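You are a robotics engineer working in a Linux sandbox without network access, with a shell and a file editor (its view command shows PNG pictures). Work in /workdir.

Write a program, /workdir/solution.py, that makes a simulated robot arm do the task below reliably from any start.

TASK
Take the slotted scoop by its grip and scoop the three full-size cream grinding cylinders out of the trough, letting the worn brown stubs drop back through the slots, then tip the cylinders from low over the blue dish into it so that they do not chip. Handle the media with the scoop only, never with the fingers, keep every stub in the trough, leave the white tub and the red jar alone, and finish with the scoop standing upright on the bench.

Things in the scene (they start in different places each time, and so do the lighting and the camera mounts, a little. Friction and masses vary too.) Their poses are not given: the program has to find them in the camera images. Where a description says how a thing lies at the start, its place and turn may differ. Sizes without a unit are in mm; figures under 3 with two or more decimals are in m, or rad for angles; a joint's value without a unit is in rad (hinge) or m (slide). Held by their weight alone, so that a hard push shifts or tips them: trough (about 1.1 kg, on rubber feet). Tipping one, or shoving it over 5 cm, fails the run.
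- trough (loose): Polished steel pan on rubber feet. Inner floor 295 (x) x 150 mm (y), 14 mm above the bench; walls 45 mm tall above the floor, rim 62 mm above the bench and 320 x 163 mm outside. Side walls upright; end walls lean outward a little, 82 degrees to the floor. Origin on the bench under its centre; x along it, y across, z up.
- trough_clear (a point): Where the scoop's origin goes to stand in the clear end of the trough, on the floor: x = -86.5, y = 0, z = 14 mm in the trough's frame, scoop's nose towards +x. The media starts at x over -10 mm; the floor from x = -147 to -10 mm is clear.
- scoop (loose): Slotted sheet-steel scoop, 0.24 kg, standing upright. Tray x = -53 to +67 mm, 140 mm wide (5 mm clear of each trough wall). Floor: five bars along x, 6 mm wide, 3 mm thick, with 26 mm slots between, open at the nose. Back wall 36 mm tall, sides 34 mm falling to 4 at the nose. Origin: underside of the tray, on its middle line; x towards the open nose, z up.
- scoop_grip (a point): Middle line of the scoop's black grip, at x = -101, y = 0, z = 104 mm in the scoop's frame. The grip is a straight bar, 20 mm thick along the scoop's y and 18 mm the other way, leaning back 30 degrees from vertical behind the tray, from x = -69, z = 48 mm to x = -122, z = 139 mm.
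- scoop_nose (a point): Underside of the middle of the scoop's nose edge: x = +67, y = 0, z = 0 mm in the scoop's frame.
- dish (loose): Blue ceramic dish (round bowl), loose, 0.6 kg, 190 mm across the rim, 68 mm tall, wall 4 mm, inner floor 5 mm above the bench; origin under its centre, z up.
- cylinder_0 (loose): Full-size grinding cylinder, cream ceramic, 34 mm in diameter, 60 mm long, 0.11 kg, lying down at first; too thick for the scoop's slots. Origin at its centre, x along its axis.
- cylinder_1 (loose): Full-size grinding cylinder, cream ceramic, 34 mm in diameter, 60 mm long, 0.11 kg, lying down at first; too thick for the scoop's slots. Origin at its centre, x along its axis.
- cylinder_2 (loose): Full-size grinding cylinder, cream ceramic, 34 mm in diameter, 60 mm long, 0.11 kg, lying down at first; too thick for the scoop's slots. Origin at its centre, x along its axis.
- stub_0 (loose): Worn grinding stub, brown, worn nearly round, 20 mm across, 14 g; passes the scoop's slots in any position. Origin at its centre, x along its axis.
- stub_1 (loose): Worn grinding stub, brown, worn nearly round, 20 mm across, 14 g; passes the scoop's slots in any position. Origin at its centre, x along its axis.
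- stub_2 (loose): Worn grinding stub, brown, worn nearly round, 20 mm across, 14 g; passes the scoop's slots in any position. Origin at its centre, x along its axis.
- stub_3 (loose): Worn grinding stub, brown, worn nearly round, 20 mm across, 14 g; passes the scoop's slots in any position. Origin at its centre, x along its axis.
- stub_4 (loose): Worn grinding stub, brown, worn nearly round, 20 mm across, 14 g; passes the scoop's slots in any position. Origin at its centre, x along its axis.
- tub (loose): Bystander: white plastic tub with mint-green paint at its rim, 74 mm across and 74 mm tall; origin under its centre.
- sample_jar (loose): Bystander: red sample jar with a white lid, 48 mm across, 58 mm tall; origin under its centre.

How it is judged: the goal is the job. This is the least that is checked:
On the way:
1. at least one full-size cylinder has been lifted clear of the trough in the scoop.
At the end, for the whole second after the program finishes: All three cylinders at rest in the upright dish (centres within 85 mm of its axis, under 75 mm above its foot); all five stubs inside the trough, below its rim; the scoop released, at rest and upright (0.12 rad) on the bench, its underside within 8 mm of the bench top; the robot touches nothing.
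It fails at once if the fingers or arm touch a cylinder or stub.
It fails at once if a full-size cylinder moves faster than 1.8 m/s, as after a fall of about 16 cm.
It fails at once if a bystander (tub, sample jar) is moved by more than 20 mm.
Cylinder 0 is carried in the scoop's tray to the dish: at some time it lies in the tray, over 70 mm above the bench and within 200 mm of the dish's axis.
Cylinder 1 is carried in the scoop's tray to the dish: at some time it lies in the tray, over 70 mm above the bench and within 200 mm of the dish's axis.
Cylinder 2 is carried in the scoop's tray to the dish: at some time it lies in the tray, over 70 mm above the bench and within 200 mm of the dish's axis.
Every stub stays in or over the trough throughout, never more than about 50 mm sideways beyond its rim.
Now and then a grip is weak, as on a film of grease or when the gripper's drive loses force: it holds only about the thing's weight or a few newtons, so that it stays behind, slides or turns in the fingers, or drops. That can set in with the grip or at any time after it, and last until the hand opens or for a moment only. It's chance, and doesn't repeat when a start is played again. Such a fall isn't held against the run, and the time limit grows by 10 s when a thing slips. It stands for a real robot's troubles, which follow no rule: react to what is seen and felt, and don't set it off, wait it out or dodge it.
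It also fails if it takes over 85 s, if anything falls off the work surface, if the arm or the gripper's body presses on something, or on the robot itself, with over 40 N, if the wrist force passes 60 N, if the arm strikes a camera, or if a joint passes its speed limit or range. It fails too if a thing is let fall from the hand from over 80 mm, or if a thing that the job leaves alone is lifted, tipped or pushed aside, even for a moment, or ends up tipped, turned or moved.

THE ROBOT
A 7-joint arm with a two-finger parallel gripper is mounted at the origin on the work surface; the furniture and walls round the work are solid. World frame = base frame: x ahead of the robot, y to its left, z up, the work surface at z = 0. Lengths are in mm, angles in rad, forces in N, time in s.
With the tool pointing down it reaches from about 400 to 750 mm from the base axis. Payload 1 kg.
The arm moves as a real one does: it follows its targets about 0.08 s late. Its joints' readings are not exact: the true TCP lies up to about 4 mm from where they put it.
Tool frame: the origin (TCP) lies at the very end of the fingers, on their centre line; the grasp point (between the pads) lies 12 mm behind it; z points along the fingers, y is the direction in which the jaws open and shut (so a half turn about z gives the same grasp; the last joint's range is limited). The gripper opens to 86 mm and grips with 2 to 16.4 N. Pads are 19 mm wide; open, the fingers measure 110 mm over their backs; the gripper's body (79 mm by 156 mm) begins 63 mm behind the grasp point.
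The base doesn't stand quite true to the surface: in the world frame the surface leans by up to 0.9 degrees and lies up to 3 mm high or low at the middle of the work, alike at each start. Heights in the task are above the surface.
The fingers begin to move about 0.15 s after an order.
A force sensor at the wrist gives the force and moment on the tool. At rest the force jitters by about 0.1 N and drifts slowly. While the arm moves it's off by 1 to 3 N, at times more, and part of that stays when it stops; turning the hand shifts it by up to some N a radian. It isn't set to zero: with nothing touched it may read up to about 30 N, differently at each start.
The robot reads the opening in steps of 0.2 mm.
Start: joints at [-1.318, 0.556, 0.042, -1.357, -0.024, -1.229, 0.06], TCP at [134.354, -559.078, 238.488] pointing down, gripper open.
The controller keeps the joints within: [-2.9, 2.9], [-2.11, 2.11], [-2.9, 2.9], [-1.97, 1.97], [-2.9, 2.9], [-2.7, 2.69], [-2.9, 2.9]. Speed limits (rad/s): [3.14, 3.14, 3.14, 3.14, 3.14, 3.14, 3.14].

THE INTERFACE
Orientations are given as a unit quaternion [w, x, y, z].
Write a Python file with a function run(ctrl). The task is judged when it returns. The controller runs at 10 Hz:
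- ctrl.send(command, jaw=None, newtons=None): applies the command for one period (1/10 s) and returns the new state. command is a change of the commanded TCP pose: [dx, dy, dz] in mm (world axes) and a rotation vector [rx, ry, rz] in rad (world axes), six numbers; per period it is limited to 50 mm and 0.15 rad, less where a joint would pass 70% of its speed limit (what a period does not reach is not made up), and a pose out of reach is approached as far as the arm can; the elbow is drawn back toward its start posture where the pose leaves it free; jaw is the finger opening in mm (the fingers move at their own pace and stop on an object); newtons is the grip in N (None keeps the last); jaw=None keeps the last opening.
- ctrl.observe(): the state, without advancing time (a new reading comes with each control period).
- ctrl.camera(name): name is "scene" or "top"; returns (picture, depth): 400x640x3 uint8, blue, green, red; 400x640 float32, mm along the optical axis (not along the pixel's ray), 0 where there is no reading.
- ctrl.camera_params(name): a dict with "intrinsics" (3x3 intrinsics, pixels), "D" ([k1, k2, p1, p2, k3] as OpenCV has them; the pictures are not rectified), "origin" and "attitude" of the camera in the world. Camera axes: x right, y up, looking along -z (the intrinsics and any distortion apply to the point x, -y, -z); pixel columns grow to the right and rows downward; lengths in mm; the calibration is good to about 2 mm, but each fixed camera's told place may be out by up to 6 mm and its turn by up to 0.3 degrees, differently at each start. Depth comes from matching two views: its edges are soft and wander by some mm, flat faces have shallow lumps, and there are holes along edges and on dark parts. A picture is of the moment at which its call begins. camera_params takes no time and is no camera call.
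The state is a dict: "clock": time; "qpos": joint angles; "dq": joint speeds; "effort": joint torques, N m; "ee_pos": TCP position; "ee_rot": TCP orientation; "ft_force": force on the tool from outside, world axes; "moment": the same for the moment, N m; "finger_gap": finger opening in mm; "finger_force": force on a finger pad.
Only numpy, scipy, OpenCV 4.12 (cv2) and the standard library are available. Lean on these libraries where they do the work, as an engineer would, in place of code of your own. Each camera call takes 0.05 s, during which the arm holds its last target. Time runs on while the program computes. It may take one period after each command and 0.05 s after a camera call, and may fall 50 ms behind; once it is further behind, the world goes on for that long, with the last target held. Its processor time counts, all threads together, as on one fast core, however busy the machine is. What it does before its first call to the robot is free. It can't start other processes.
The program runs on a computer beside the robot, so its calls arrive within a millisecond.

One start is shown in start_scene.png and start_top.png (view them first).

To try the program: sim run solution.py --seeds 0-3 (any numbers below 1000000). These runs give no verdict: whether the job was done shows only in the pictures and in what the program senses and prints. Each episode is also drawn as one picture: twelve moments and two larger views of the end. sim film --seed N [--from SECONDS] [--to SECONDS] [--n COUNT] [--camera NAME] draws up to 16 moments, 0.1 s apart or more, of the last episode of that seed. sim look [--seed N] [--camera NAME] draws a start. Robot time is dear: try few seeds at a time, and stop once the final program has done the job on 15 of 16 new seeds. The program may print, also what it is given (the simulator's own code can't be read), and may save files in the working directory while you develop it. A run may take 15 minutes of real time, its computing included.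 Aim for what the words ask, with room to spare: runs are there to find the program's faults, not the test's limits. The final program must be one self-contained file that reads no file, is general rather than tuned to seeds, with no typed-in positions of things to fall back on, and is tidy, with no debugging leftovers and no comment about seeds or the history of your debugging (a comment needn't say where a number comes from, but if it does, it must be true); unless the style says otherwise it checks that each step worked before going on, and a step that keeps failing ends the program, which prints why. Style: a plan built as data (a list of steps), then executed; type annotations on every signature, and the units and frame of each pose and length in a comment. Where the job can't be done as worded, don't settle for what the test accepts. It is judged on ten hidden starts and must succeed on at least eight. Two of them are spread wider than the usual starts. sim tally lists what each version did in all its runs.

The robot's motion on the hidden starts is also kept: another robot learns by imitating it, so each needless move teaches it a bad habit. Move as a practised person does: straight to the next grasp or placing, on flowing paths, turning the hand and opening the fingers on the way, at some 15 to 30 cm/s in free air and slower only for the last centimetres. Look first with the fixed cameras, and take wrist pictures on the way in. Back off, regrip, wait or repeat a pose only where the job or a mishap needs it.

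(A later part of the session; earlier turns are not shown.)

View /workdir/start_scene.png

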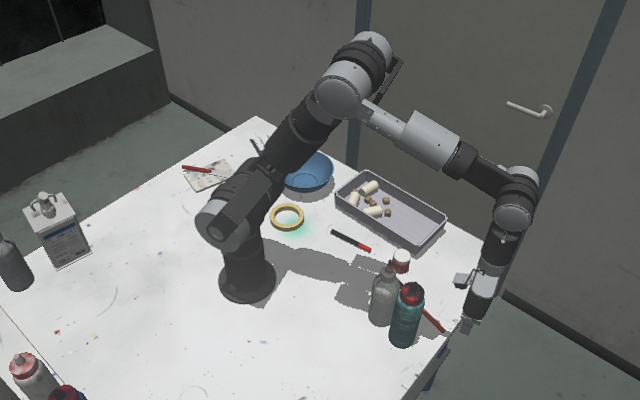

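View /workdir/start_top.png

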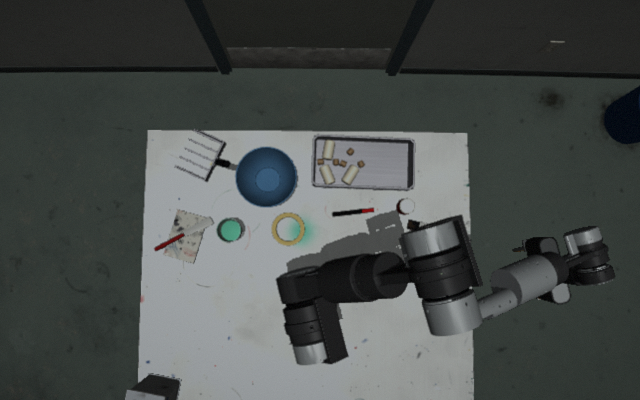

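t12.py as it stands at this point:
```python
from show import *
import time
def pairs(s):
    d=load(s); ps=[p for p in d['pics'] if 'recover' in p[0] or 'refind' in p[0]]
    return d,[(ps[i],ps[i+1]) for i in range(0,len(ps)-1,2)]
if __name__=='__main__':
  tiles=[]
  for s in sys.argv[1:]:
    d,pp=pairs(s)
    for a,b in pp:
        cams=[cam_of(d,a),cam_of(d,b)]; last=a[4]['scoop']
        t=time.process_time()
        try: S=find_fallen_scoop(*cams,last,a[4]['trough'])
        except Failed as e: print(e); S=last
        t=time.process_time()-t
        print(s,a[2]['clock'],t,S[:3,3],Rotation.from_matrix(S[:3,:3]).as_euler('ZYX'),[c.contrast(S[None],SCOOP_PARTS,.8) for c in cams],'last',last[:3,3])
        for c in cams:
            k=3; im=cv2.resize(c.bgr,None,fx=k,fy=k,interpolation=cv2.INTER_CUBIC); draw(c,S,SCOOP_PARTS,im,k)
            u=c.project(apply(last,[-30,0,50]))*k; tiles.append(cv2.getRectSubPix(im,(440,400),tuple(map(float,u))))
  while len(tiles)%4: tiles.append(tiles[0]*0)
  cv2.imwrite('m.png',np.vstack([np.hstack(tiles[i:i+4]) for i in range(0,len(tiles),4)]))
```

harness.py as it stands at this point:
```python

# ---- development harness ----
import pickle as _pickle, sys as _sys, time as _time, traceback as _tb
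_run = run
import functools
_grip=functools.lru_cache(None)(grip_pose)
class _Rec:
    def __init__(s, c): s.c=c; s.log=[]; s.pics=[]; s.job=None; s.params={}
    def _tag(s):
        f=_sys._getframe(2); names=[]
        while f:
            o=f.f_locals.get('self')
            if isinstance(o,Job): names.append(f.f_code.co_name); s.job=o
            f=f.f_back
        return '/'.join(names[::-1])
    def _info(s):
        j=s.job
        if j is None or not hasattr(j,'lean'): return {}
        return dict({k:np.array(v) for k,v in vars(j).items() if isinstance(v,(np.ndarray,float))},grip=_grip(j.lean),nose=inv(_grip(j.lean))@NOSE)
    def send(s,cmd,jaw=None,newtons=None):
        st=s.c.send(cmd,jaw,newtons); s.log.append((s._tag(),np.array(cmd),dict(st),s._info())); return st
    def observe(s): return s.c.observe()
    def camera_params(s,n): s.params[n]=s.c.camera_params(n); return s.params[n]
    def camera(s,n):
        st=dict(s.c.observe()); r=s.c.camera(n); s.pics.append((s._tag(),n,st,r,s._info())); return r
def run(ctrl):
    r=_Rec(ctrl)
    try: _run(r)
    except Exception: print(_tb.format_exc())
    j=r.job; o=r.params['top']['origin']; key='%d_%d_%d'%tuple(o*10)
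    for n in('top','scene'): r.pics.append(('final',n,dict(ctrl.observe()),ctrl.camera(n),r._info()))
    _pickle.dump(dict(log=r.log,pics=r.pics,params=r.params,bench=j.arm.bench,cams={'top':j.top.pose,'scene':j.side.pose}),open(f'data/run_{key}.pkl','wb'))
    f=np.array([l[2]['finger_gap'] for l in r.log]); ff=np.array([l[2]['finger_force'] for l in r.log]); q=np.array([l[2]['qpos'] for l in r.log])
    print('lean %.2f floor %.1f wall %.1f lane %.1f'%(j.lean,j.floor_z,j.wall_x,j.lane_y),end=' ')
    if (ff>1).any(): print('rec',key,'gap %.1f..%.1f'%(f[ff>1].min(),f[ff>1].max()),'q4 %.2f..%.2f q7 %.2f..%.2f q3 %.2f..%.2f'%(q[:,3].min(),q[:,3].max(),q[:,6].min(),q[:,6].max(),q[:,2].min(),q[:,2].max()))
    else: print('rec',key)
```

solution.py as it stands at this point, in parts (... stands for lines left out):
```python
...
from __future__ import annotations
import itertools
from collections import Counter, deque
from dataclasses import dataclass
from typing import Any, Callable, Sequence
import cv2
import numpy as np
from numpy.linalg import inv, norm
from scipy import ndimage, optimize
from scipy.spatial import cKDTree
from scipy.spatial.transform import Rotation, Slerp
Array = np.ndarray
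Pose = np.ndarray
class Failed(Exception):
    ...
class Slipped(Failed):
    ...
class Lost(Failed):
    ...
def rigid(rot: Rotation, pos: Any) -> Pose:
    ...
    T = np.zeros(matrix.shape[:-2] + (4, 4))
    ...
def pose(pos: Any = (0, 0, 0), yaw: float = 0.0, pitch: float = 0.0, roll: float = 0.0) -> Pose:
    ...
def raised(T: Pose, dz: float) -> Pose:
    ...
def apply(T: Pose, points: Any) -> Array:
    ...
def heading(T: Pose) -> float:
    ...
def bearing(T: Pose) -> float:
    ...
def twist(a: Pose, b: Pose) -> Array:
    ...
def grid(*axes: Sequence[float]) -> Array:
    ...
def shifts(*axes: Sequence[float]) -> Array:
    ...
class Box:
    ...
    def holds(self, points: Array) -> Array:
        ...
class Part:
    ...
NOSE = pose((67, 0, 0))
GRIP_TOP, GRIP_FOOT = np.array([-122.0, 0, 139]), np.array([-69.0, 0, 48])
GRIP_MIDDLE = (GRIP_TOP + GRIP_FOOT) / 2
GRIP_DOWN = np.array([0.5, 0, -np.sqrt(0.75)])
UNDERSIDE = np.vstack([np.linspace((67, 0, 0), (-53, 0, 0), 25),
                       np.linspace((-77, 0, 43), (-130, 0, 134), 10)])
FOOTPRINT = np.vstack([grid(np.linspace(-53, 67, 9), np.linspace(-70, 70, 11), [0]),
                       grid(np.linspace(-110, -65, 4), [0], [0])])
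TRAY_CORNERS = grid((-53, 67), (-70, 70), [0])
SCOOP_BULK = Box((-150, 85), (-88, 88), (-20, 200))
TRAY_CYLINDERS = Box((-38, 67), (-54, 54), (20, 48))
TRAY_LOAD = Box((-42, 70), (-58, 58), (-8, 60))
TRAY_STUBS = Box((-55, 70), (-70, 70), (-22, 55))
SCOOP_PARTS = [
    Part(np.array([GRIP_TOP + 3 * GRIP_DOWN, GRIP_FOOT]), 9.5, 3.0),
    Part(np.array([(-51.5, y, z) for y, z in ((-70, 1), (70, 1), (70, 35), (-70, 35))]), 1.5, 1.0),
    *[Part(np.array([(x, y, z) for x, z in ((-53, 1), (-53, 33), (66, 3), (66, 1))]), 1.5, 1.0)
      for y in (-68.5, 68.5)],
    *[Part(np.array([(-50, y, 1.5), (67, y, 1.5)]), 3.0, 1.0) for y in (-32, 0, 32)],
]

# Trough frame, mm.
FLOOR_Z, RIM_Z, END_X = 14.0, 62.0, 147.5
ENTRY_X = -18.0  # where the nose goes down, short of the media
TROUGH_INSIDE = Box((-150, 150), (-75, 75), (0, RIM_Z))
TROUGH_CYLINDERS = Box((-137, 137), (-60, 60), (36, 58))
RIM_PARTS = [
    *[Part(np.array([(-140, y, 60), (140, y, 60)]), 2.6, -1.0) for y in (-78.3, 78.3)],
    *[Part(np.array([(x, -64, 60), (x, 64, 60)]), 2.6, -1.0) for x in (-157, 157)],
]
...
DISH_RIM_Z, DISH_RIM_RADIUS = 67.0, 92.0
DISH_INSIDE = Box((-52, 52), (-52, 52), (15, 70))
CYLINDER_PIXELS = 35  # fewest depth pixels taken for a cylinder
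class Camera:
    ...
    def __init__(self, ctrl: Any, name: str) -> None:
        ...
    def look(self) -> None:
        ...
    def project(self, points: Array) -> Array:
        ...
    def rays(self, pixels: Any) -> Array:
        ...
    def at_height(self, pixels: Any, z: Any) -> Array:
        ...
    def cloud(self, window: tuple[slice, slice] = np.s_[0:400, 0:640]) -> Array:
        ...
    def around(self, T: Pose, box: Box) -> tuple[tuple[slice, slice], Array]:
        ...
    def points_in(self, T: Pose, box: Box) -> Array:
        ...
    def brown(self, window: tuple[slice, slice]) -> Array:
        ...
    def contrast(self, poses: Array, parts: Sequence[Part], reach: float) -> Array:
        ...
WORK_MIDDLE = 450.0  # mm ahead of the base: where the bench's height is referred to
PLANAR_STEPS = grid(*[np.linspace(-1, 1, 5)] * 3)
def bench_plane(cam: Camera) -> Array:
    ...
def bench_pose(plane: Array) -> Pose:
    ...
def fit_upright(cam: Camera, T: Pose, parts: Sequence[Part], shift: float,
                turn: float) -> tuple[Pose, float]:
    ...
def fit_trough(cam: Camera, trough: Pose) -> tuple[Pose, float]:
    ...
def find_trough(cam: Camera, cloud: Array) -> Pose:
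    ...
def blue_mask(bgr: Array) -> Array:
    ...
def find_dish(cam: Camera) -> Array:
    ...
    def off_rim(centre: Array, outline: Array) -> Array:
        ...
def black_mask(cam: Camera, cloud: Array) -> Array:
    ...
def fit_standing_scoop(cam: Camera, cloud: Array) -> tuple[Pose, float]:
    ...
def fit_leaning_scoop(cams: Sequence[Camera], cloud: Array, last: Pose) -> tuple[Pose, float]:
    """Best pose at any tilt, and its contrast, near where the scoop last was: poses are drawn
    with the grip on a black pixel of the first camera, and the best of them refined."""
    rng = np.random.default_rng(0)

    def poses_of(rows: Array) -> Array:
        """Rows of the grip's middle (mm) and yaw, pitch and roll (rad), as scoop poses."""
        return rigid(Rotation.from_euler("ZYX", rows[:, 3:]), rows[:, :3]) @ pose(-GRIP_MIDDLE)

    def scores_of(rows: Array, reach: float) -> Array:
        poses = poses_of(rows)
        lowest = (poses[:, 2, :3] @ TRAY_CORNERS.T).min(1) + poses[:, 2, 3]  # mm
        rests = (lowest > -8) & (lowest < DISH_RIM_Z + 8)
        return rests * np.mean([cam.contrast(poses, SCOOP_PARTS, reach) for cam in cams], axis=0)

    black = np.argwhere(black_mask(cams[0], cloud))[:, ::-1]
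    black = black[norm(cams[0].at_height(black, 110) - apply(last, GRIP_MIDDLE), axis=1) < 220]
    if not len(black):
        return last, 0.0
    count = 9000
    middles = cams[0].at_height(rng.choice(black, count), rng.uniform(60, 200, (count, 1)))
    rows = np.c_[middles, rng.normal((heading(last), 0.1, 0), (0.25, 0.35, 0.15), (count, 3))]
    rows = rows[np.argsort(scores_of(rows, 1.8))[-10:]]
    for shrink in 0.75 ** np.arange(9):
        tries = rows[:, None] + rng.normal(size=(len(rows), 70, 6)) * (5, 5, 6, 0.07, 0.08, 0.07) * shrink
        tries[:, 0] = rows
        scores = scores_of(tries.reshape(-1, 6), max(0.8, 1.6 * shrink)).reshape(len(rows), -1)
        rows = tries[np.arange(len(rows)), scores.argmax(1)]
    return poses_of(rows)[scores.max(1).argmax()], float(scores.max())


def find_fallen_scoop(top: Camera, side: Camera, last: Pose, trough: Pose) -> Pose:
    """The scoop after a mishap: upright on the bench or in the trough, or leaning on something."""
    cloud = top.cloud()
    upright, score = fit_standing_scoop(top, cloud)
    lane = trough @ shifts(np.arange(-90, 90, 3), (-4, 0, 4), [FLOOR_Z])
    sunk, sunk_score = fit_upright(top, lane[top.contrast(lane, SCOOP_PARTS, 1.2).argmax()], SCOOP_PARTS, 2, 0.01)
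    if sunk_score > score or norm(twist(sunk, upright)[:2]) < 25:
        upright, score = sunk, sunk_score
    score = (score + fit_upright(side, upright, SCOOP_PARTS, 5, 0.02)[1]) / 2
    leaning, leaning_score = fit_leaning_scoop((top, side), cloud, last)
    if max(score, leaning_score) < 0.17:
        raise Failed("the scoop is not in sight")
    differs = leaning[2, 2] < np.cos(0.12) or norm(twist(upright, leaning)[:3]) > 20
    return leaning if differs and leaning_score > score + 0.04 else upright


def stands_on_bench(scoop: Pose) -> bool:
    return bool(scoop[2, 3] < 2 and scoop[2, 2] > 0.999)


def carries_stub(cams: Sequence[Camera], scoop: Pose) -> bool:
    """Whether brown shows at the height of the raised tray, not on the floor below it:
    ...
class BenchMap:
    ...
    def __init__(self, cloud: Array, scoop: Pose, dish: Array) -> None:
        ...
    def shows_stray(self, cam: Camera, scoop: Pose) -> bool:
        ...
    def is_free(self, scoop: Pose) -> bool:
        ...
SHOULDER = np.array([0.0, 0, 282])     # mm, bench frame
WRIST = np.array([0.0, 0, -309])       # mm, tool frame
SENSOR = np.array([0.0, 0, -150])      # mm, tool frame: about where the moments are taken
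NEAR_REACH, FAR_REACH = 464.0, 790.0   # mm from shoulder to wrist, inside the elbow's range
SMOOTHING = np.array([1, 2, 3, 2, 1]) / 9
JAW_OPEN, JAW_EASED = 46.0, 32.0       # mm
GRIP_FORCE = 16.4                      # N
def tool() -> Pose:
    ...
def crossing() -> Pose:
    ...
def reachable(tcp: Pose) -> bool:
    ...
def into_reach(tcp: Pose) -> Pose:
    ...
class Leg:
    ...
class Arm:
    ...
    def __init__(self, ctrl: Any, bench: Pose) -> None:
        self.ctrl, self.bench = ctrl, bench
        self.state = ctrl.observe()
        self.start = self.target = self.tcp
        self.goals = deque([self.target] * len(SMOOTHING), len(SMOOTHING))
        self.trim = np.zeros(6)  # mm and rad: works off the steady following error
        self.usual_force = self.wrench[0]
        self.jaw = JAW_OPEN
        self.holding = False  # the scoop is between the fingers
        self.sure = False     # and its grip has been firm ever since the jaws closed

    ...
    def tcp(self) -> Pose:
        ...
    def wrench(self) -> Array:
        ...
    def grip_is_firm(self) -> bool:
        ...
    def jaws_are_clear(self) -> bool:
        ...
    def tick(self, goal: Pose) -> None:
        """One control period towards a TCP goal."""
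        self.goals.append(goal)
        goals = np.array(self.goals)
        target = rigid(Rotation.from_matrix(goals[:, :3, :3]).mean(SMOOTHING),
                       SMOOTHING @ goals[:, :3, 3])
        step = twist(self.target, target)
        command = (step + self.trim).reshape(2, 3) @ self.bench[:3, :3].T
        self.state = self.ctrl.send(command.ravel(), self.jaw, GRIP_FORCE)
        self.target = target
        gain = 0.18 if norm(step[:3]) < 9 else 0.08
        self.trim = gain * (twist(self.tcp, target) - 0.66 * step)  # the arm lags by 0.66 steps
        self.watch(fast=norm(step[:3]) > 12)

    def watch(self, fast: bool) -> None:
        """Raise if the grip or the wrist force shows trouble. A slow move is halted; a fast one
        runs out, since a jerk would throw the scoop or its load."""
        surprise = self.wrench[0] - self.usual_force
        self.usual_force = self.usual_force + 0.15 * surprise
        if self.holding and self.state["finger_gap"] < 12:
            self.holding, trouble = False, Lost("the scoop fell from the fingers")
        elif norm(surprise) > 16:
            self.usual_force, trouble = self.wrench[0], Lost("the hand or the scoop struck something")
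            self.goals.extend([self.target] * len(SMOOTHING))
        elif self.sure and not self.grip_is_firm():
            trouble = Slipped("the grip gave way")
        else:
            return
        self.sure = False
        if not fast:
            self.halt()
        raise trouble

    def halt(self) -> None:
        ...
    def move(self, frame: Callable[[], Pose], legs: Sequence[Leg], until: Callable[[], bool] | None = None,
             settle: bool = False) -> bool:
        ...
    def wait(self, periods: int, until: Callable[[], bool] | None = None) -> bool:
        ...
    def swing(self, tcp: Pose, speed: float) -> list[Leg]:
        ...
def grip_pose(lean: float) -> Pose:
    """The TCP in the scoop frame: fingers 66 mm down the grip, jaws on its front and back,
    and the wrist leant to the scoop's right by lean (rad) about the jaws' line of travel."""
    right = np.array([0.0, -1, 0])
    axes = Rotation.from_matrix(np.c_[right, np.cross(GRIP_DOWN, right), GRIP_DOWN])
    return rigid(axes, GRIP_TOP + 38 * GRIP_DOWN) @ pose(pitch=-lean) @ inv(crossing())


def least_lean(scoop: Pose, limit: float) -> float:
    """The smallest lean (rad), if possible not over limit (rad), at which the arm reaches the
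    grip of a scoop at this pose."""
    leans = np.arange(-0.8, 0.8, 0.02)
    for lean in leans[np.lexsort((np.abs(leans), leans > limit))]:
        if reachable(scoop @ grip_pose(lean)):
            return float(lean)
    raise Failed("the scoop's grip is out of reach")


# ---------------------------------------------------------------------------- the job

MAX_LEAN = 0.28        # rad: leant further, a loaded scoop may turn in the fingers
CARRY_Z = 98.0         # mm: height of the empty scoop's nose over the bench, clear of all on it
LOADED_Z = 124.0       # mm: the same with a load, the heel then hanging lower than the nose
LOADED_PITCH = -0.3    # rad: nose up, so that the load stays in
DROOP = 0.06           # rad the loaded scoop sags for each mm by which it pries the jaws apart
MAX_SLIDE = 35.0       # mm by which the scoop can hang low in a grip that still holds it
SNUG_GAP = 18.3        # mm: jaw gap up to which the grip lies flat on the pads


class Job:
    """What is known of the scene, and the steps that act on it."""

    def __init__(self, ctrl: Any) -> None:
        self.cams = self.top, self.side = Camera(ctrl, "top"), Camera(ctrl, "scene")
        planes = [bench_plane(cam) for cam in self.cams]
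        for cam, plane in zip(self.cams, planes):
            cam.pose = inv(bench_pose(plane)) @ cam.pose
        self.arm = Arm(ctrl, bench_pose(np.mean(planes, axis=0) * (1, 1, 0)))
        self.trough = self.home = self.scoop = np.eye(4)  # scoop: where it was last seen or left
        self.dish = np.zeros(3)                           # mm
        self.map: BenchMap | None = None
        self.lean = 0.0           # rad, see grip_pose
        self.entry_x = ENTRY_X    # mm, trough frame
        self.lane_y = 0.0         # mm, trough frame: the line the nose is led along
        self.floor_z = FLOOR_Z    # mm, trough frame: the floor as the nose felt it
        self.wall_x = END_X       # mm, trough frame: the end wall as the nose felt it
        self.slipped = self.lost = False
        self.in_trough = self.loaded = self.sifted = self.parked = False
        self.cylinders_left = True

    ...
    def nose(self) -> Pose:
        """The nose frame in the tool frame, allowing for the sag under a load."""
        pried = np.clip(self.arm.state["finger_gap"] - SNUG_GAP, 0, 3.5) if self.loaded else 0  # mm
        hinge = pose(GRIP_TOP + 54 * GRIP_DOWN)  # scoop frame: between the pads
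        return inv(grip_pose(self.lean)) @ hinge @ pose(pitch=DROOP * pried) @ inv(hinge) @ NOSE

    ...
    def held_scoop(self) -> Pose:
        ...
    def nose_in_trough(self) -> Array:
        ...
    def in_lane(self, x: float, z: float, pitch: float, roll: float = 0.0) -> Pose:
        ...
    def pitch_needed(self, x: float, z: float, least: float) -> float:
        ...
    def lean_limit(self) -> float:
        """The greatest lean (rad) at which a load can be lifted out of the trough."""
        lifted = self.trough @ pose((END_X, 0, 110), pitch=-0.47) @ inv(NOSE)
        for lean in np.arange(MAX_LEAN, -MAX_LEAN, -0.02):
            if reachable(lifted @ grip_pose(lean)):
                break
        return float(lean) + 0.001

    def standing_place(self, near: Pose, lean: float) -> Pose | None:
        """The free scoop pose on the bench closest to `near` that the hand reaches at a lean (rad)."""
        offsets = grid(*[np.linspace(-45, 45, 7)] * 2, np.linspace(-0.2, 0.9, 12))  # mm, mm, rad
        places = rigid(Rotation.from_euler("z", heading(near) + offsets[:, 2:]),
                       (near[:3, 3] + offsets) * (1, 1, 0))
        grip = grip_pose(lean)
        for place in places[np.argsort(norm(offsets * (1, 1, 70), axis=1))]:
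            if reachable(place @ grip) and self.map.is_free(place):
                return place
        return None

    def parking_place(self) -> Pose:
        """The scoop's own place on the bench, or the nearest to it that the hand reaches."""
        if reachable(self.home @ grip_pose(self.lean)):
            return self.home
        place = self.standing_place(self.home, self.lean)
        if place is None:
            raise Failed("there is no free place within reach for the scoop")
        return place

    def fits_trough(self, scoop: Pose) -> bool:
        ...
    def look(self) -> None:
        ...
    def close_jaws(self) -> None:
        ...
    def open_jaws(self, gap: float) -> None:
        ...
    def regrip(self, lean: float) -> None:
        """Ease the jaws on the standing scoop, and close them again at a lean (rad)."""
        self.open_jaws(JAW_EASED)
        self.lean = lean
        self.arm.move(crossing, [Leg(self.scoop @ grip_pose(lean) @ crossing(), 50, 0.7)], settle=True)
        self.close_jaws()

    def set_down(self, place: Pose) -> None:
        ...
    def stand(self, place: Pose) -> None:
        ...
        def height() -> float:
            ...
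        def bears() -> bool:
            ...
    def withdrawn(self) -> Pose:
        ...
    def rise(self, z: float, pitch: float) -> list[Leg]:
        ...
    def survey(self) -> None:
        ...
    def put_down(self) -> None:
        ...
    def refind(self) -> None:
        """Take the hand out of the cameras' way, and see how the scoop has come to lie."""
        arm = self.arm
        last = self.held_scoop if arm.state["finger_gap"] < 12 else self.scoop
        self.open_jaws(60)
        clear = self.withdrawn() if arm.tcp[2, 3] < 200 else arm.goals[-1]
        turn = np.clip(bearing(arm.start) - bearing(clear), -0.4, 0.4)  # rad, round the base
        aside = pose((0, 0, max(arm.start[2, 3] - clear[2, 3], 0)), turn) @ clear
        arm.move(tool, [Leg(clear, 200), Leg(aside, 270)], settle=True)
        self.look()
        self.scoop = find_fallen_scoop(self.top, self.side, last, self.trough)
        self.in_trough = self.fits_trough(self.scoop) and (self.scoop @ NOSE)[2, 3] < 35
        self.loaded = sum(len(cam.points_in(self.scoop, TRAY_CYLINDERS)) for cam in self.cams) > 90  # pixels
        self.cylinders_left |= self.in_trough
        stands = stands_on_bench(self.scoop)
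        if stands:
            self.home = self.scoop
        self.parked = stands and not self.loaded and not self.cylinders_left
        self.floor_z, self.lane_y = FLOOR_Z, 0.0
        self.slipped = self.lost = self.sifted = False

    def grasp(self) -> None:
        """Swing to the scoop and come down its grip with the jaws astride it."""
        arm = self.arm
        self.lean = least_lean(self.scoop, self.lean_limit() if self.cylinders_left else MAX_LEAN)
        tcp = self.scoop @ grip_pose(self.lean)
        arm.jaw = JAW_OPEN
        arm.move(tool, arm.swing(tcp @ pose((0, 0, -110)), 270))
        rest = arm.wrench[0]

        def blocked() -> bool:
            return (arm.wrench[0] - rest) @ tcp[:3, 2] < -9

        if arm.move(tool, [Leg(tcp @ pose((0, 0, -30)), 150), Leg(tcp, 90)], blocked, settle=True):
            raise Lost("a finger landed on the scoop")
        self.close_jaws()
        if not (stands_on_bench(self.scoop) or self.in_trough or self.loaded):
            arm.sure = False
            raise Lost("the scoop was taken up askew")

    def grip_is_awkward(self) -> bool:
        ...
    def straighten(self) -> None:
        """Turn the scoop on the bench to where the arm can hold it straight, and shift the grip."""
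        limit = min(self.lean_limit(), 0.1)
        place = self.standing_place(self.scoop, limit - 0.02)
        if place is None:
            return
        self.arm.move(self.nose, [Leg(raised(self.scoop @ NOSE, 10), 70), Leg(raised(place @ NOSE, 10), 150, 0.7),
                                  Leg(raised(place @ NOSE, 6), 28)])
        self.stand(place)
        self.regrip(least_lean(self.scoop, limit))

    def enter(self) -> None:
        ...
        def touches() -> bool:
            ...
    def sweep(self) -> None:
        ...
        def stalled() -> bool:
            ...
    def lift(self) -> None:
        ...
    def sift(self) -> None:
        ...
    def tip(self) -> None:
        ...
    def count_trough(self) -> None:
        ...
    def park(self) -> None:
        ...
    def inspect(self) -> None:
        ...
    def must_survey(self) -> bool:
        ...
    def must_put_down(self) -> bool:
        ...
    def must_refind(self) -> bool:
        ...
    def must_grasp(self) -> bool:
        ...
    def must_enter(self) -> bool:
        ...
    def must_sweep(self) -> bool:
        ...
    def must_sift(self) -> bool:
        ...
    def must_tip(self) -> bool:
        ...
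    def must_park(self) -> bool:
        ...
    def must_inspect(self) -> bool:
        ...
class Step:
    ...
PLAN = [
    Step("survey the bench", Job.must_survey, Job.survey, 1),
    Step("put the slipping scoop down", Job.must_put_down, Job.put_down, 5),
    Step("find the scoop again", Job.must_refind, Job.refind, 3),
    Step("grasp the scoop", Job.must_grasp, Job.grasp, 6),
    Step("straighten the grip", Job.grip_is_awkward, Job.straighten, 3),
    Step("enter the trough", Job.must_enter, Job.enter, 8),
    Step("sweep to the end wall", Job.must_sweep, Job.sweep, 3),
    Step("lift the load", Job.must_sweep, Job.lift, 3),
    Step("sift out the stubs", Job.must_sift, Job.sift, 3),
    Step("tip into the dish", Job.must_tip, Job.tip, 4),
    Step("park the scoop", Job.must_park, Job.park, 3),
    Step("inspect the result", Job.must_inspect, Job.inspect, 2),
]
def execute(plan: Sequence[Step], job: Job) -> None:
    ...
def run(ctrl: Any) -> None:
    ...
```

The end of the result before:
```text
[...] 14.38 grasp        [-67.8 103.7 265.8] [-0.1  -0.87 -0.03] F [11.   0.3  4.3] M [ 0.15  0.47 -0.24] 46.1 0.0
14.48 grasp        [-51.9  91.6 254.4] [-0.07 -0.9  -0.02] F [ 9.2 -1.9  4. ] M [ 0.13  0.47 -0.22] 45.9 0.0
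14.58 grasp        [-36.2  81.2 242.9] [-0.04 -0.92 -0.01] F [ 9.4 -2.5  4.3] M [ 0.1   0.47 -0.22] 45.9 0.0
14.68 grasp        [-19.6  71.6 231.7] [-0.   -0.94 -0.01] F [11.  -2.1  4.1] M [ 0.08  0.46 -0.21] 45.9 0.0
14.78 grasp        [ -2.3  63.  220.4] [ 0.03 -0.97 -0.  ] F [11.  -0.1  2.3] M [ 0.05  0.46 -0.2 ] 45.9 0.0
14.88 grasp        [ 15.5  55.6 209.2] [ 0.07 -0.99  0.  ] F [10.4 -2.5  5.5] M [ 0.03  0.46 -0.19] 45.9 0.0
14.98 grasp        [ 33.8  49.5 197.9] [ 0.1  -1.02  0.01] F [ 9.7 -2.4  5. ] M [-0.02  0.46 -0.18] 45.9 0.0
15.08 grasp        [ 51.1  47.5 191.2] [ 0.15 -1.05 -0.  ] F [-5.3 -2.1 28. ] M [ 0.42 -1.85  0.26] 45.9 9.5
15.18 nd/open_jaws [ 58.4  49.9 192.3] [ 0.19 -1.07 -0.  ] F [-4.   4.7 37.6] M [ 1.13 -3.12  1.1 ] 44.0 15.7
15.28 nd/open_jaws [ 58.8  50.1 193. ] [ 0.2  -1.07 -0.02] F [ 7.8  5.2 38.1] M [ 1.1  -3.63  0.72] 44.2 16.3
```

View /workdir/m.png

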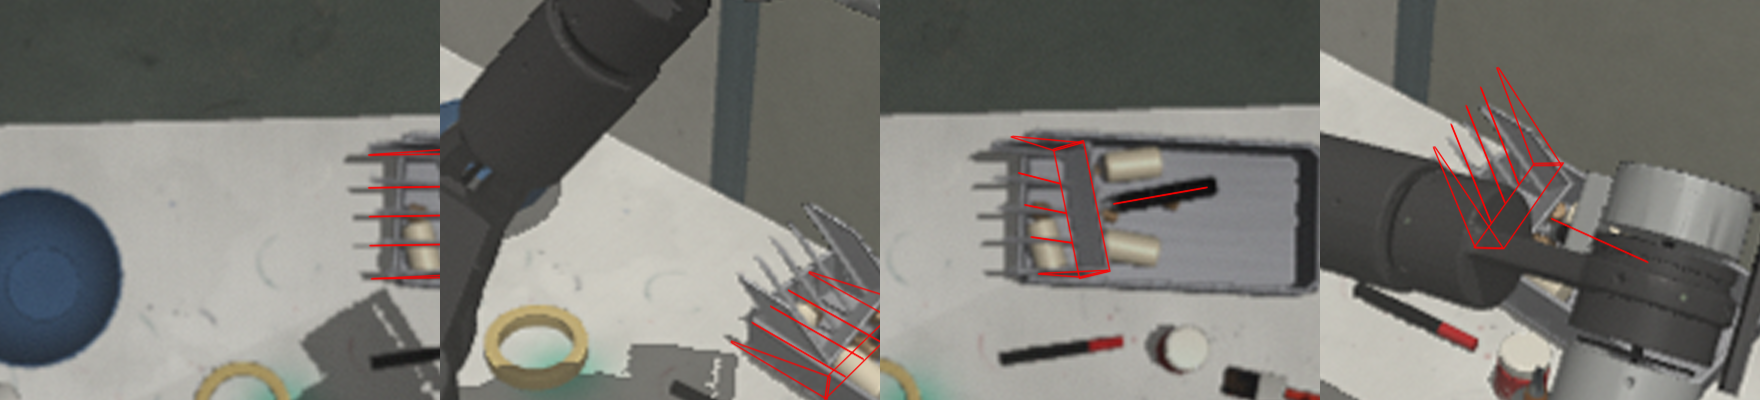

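```bash
cd /workdir && python3 - <<'E'
from t12 import *
d,pp=pairs(10); tiles=[]
for a,b in pp:
    for p in (a,b):
        c=cam_of(d,p); P=c.cloud(); u=c.project(np.array([440,-150,60.])).astype(int)
        w=np.s_[u[1]-45:u[1]+45,u[0]-55:u[0]+55]
        z=cv2.applyColorMap(np.clip(np.nan_to_num(P[...,2])*1.7,0,255).astype(np.uint8),cv2.COLORMAP_TURBO); z[np.isnan(P[...,2])]=255
        tiles.append(np.vstack([cv2.resize(x[w],None,fx=4,fy=4,interpolation=cv2.INTER_NEAREST) for x in(c.bgr,z)]))
    c=cam_of(d,a); P=c.cloud(); m=(c.grey<30)&(norm(c.at_height(np.stack(np.mgrid[:400,:640][::-1],-1),80)[...,:2]-(445,-200),axis=2)<50)
    print(m.sum(),np.isfinite(P[m][:,2]).sum(),P[m][np.isfinite(P[m][:,2])][::8])
cv2.imwrite('m.png',np.hstack(tiles))
E
```

View /workdir/m.png

```text
85 70 [[ 465.47 -253.73   40.63]
 [ 454.66 -248.74   64.38]
 [ 453.52 -218.22   57.61]
 [ 452.24 -193.82   50.64]
 [ 449.72 -217.49   61.03]
 [ 448.57 -242.26   63.74]
 [ 450.16 -207.8    42.27]
 [ 447.66 -231.53   52.66]
 [ 447.75 -205.15   38.02]]
91 36 [[ 461.13 -245.88   64.32]
 [ 455.15 -196.95   51.85]
 [ 452.69 -190.96   48.56]
 [ 449.04 -246.04   60.57]
 [ 448.14 -241.87   48.44]]
```

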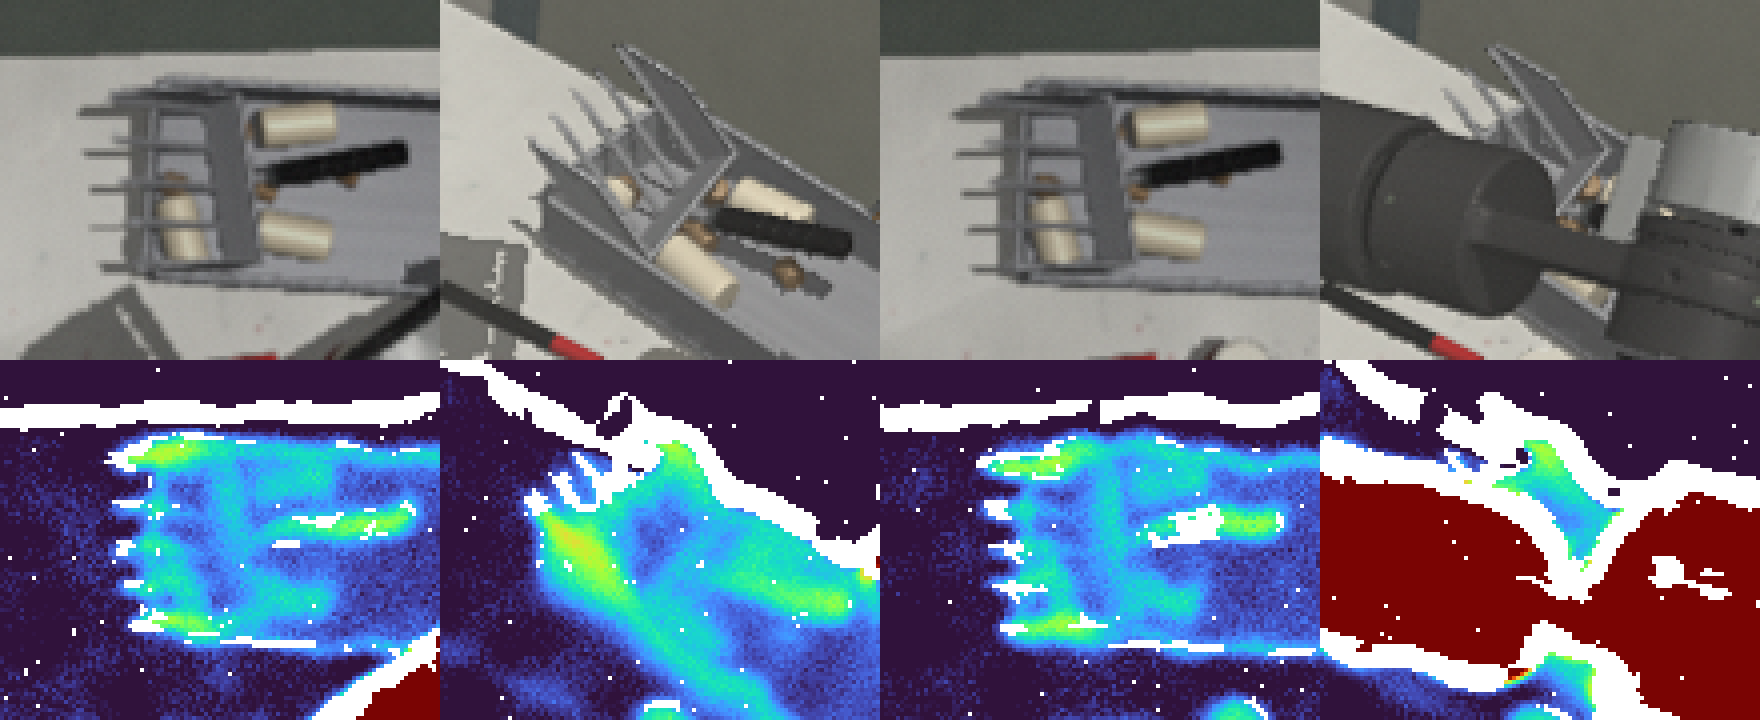

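```bash
cd /workdir && python3 - <<'E'
s=open('solution.py').read()
def rep(a,b,n=1):
    global s
    assert s.count(a)==n,(s.count(a),a)
    s=s.replace(a,b)
def between(a,b,new):
    global s
    i=s.index(a); j=s.index(b,i); s=s[:i]+new+s[j:]
rep("self.watch(fast=norm(step[:3]) > 12)","self.watch(step[:3])")
between('    def watch(','    def halt(','''    def watch(self, step: Array) -> None:
        """Raise if the wrist force or the grip shows trouble after a step (mm). On a slip a fast
        move is left to run out, since a jerk would throw the scoop or its load."""
        surprise = self.wrench[0] - self.usual_force
        self.usual_force = self.usual_force + 0.15 * surprise
        struck = norm(surprise) > 14 and surprise @ step < -1
        if self.holding and self.state["finger_gap"] < 12:
            self.holding, trouble = False, Lost("the scoop fell from the fingers")
        elif struck:
            trouble = Lost("the hand or the scoop struck something")
        elif self.sure and not self.grip_is_firm():
            trouble = Slipped("the grip gave way")
        else:
            return
        self.sure = False
        if struck or norm(step) < 12:
            self.halt()
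        raise trouble

''')
rep("        self.start = self.target = self.tcp\n","        self.target = self.tcp\n")
rep('''def least_lean(''','''def pinch_pose(scoop: Pose) -> Pose:
    """The TCP from above, with the jaws on the sides of the grip of a scoop at any tilt."""
    x, y, z = apply(scoop, GRIP_TOP + 35 * GRIP_DOWN)
    for roll in (0, 0.1, -0.1, 0.2, -0.2, 0.3, -0.3):
        tcp = pose((x, y, max(z - 10, MEDIA_TOP_Z + 5)), heading(scoop), np.pi, roll)
        if reachable(tcp):
            return tcp
    raise Failed("the fallen scoop is out of reach")


def least_lean(''')
rep("FLOOR_Z, RIM_Z, END_X = 14.0, 62.0, 147.5","FLOOR_Z, MEDIA_TOP_Z, RIM_Z, END_X = 14.0, 48.0, 62.0, 147.5")
rep('''        self.lean = 0.0           # rad, see grip_pose
''','''        self.lean = 0.0           # rad, see grip_pose
        self.grip = grip_pose(0)  # the TCP in the scoop frame
''')
rep("return inv(grip_pose(self.lean)) @ hinge","return inv(self.grip) @ hinge")
rep('''    def standing_place(self, near: Pose, lean: float) -> Pose | None:
        """The free scoop pose on the bench closest to `near` that the hand reaches at a lean (rad)."""''','''    def standing_place(self, near: Pose, grip: Pose) -> Pose | None:
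        """The free scoop pose on the bench closest to `near` at which the hand reaches a grip
        (the TCP in the scoop frame)."""''')
rep("        grip = grip_pose(lean)\n        for place","        for place")
rep("reachable(self.home @ grip_pose(self.lean))","reachable(self.home @ self.grip)")
rep("self.standing_place(self.home, self.lean)","self.standing_place(self.home, self.grip)")
rep("self.standing_place(self.scoop, limit - 0.02)","self.standing_place(self.scoop, grip_pose(limit - 0.02))")
rep('''        self.lean = lean
        self.arm.move(crossing, [Leg(self.scoop @ grip_pose(lean) @ crossing()''','''        self.lean, self.grip = lean, grip_pose(lean)
        self.arm.move(crossing, [Leg(self.scoop @ self.grip @ crossing()''')
between('        last = self.held_scoop if','        self.in_trough = self.fits','''        last = self.held_scoop if arm.state["finger_gap"] < 12 else self.scoop
        arm.jaw = 60.0 if arm.state["finger_gap"] < 12 else JAW_OPEN
        clear = self.withdrawn() if arm.tcp[2, 3] < LOOK_Z - 40 else arm.goals[-1]
        arm.move(tool, [Leg(clear, 150), Leg(raised(clear, max(LOOK_Z - clear[2, 3], 0)), 200)])
        for aside in (0.8, -0.6) if bearing(last) < 0.1 else (-0.6, -1.3):  # rad, round the base
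            turn = max(bearing(last) + aside, -1.3) - bearing(arm.goals[-1])
            arm.move(tool, arm.swing(pose(yaw=turn) @ arm.goals[-1], 270), settle=True)
            self.look()
            self.scoop, score = fit_fallen_scoop(self.top, self.side, last, self.trough)
            if score > 0.2:
                break
        else:
            self.scoop = last
            raise Failed("the scoop is not in sight")
''')
rep('''        self.in_trough = self.fits_trough(self.scoop) and (self.scoop @ NOSE)[2, 3] < 35
        self.loaded = sum(len(cam.points_in(self.scoop, TRAY_CYLINDERS)) for cam in self.cams) > 90  # pixels
''','''        self.in_trough = is_level(self.scoop) and self.fits_trough(self.scoop) and self.scoop[2, 3] < 40
        self.loaded = is_level(self.scoop) and len(self.top.points_in(self.scoop, TRAY_CYLINDERS)) > CYLINDER_PIXELS
''')
rep('''def find_fallen_scoop(top: Camera, side: Camera, last: Pose, trough: Pose) -> Pose:
    """The scoop after a mishap: upright on the bench or in the trough, or leaning on something."""''','''def fit_fallen_scoop(top: Camera, side: Camera, last: Pose, trough: Pose) -> tuple[Pose, float]:
    """Best pose, and its contrast, after a mishap: upright on the bench or in the trough, or
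    leaning on something."""''')
rep('''    if max(score, leaning_score) < 0.17:
        raise Failed("the scoop is not in sight")
''','')
rep("return leaning if differs and leaning_score > score + 0.04 else upright","return (leaning, leaning_score) if differs and leaning_score > score + 0.04 else (upright, score)")
rep('''def stands_on_bench(''','''def is_level(scoop: Pose) -> bool:
    """Whether the scoop is near enough upright to be gripped along its grip."""
    return bool(scoop[2, 2] > np.cos(0.3))


def stands_on_bench(''')
rep('''        self.lean = least_lean(self.scoop, self.lean_limit() if self.cylinders_left else MAX_LEAN)
        tcp = self.scoop @ grip_pose(self.lean)
''','''        if is_level(self.scoop):
            self.lean = least_lean(self.scoop, self.lean_limit() if self.cylinders_left else MAX_LEAN)
            self.grip = grip_pose(self.lean)
            tcp = self.scoop @ self.grip
        else:
            # Pinched from above, it turns level between the fingers as it is stood on the bench.
            tcp = pinch_pose(self.scoop)
            self.grip = inv(self.home) @ pinch_pose(self.home)
''')
rep('''MAX_SLIDE = 35.0 ''','''LOOK_Z = 240.0         # mm: height of the TCP while it keeps out of the cameras' way
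MAX_SLIDE = 35.0 ''')
rep("rng.uniform(60, 200, (count, 1))","rng.uniform(45, 180, (count, 1))")
rep("(heading(last), 0.1, 0), (0.25, 0.35, 0.15)","(heading(last), 0, 0), (0.25, 0.5, 0.15)")
open('solution.py','w').write(s)
t=open('t12.py').read()
t=t.replace("try: S=find_fallen_scoop(*cams,last,a[4]['trough'])","last=LAST.get(s,last)\n        try: S,sc=fit_fallen_scoop(*cams,last,a[4]['trough']); print(sc)").replace("if __name__","LAST={'10':pose((440,-100,100),1.6),'10_2':pose((440,-100,100),1.6)}\nif __name__")
open('t12.py','w').write(t)
t=open('harness.py').read()
t=t.replace("grip=_grip(j.lean),nose=inv(_grip(j.lean))@NOSE","nose=inv(j.grip)@NOSE")
open('harness.py','w').write(t)
E
python3 t12.py 10 4 3; ls data
```

View /workdir/m.png

```text
0.3990831645590033
10 8.4333 1.206108436 [ 438.93 -108.69   64.62] [ 1.69 -0.82 -0.  ] [array([0.5]), array([0.3])] last [ 440. -100.  100.]
0.3025485192597962
10 13.3 1.439023836 [ 437.7  -102.14   63.97] [ 1.69 -0.78 -0.01] [array([0.48]), array([0.13])] last [ 440. -100.  100.]
0.1682001196782883
4 12.3333 1.6331689909999998 [ 428.21 -439.69   98.69] [ 1.64 -0.13  0.46] [array([0.14]), array([0.19])] last [ 404.74 -336.42   10.86]
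0.31172302042986433
4 18.5083 1.0114657029999998 [ 400.01 -322.74   14.  ] [1.44 0.   0.  ] [array([0.33]), array([0.26])] last [ 484.46 -334.57  -34.06]
0.5342055454734305
3 34.3167 0.8942427459999998 [442.05 179.1    0.  ] [1.57 0.   0.  ] [array([0.52]), array([0.31])] last [461.45 176.48   0.  ]
exp.pkl
exp2.pkl
r0.pkl
r10.pkl
r10_0.pkl
r10_1.pkl
r11.pkl
r11_0.pkl
r12.pkl
r13.pkl
r13_0.pkl
r13_1.pkl
r13_2.pkl
r14.pkl
r14_0.pkl
r14_1.pkl
r14_2.pkl
r15.pkl
r3.pkl
r3_0.pkl
r3_1.pkl
r4.pkl
r4_0.pkl
r5.pkl
r5_0.pkl
r8.pkl
r9.pkl
s0.pkl
s1.pkl
s2.pkl
s3.pkl
s4.pkl
s5.pkl
s6.pkl
s7.pkl
stub14.pkl
```

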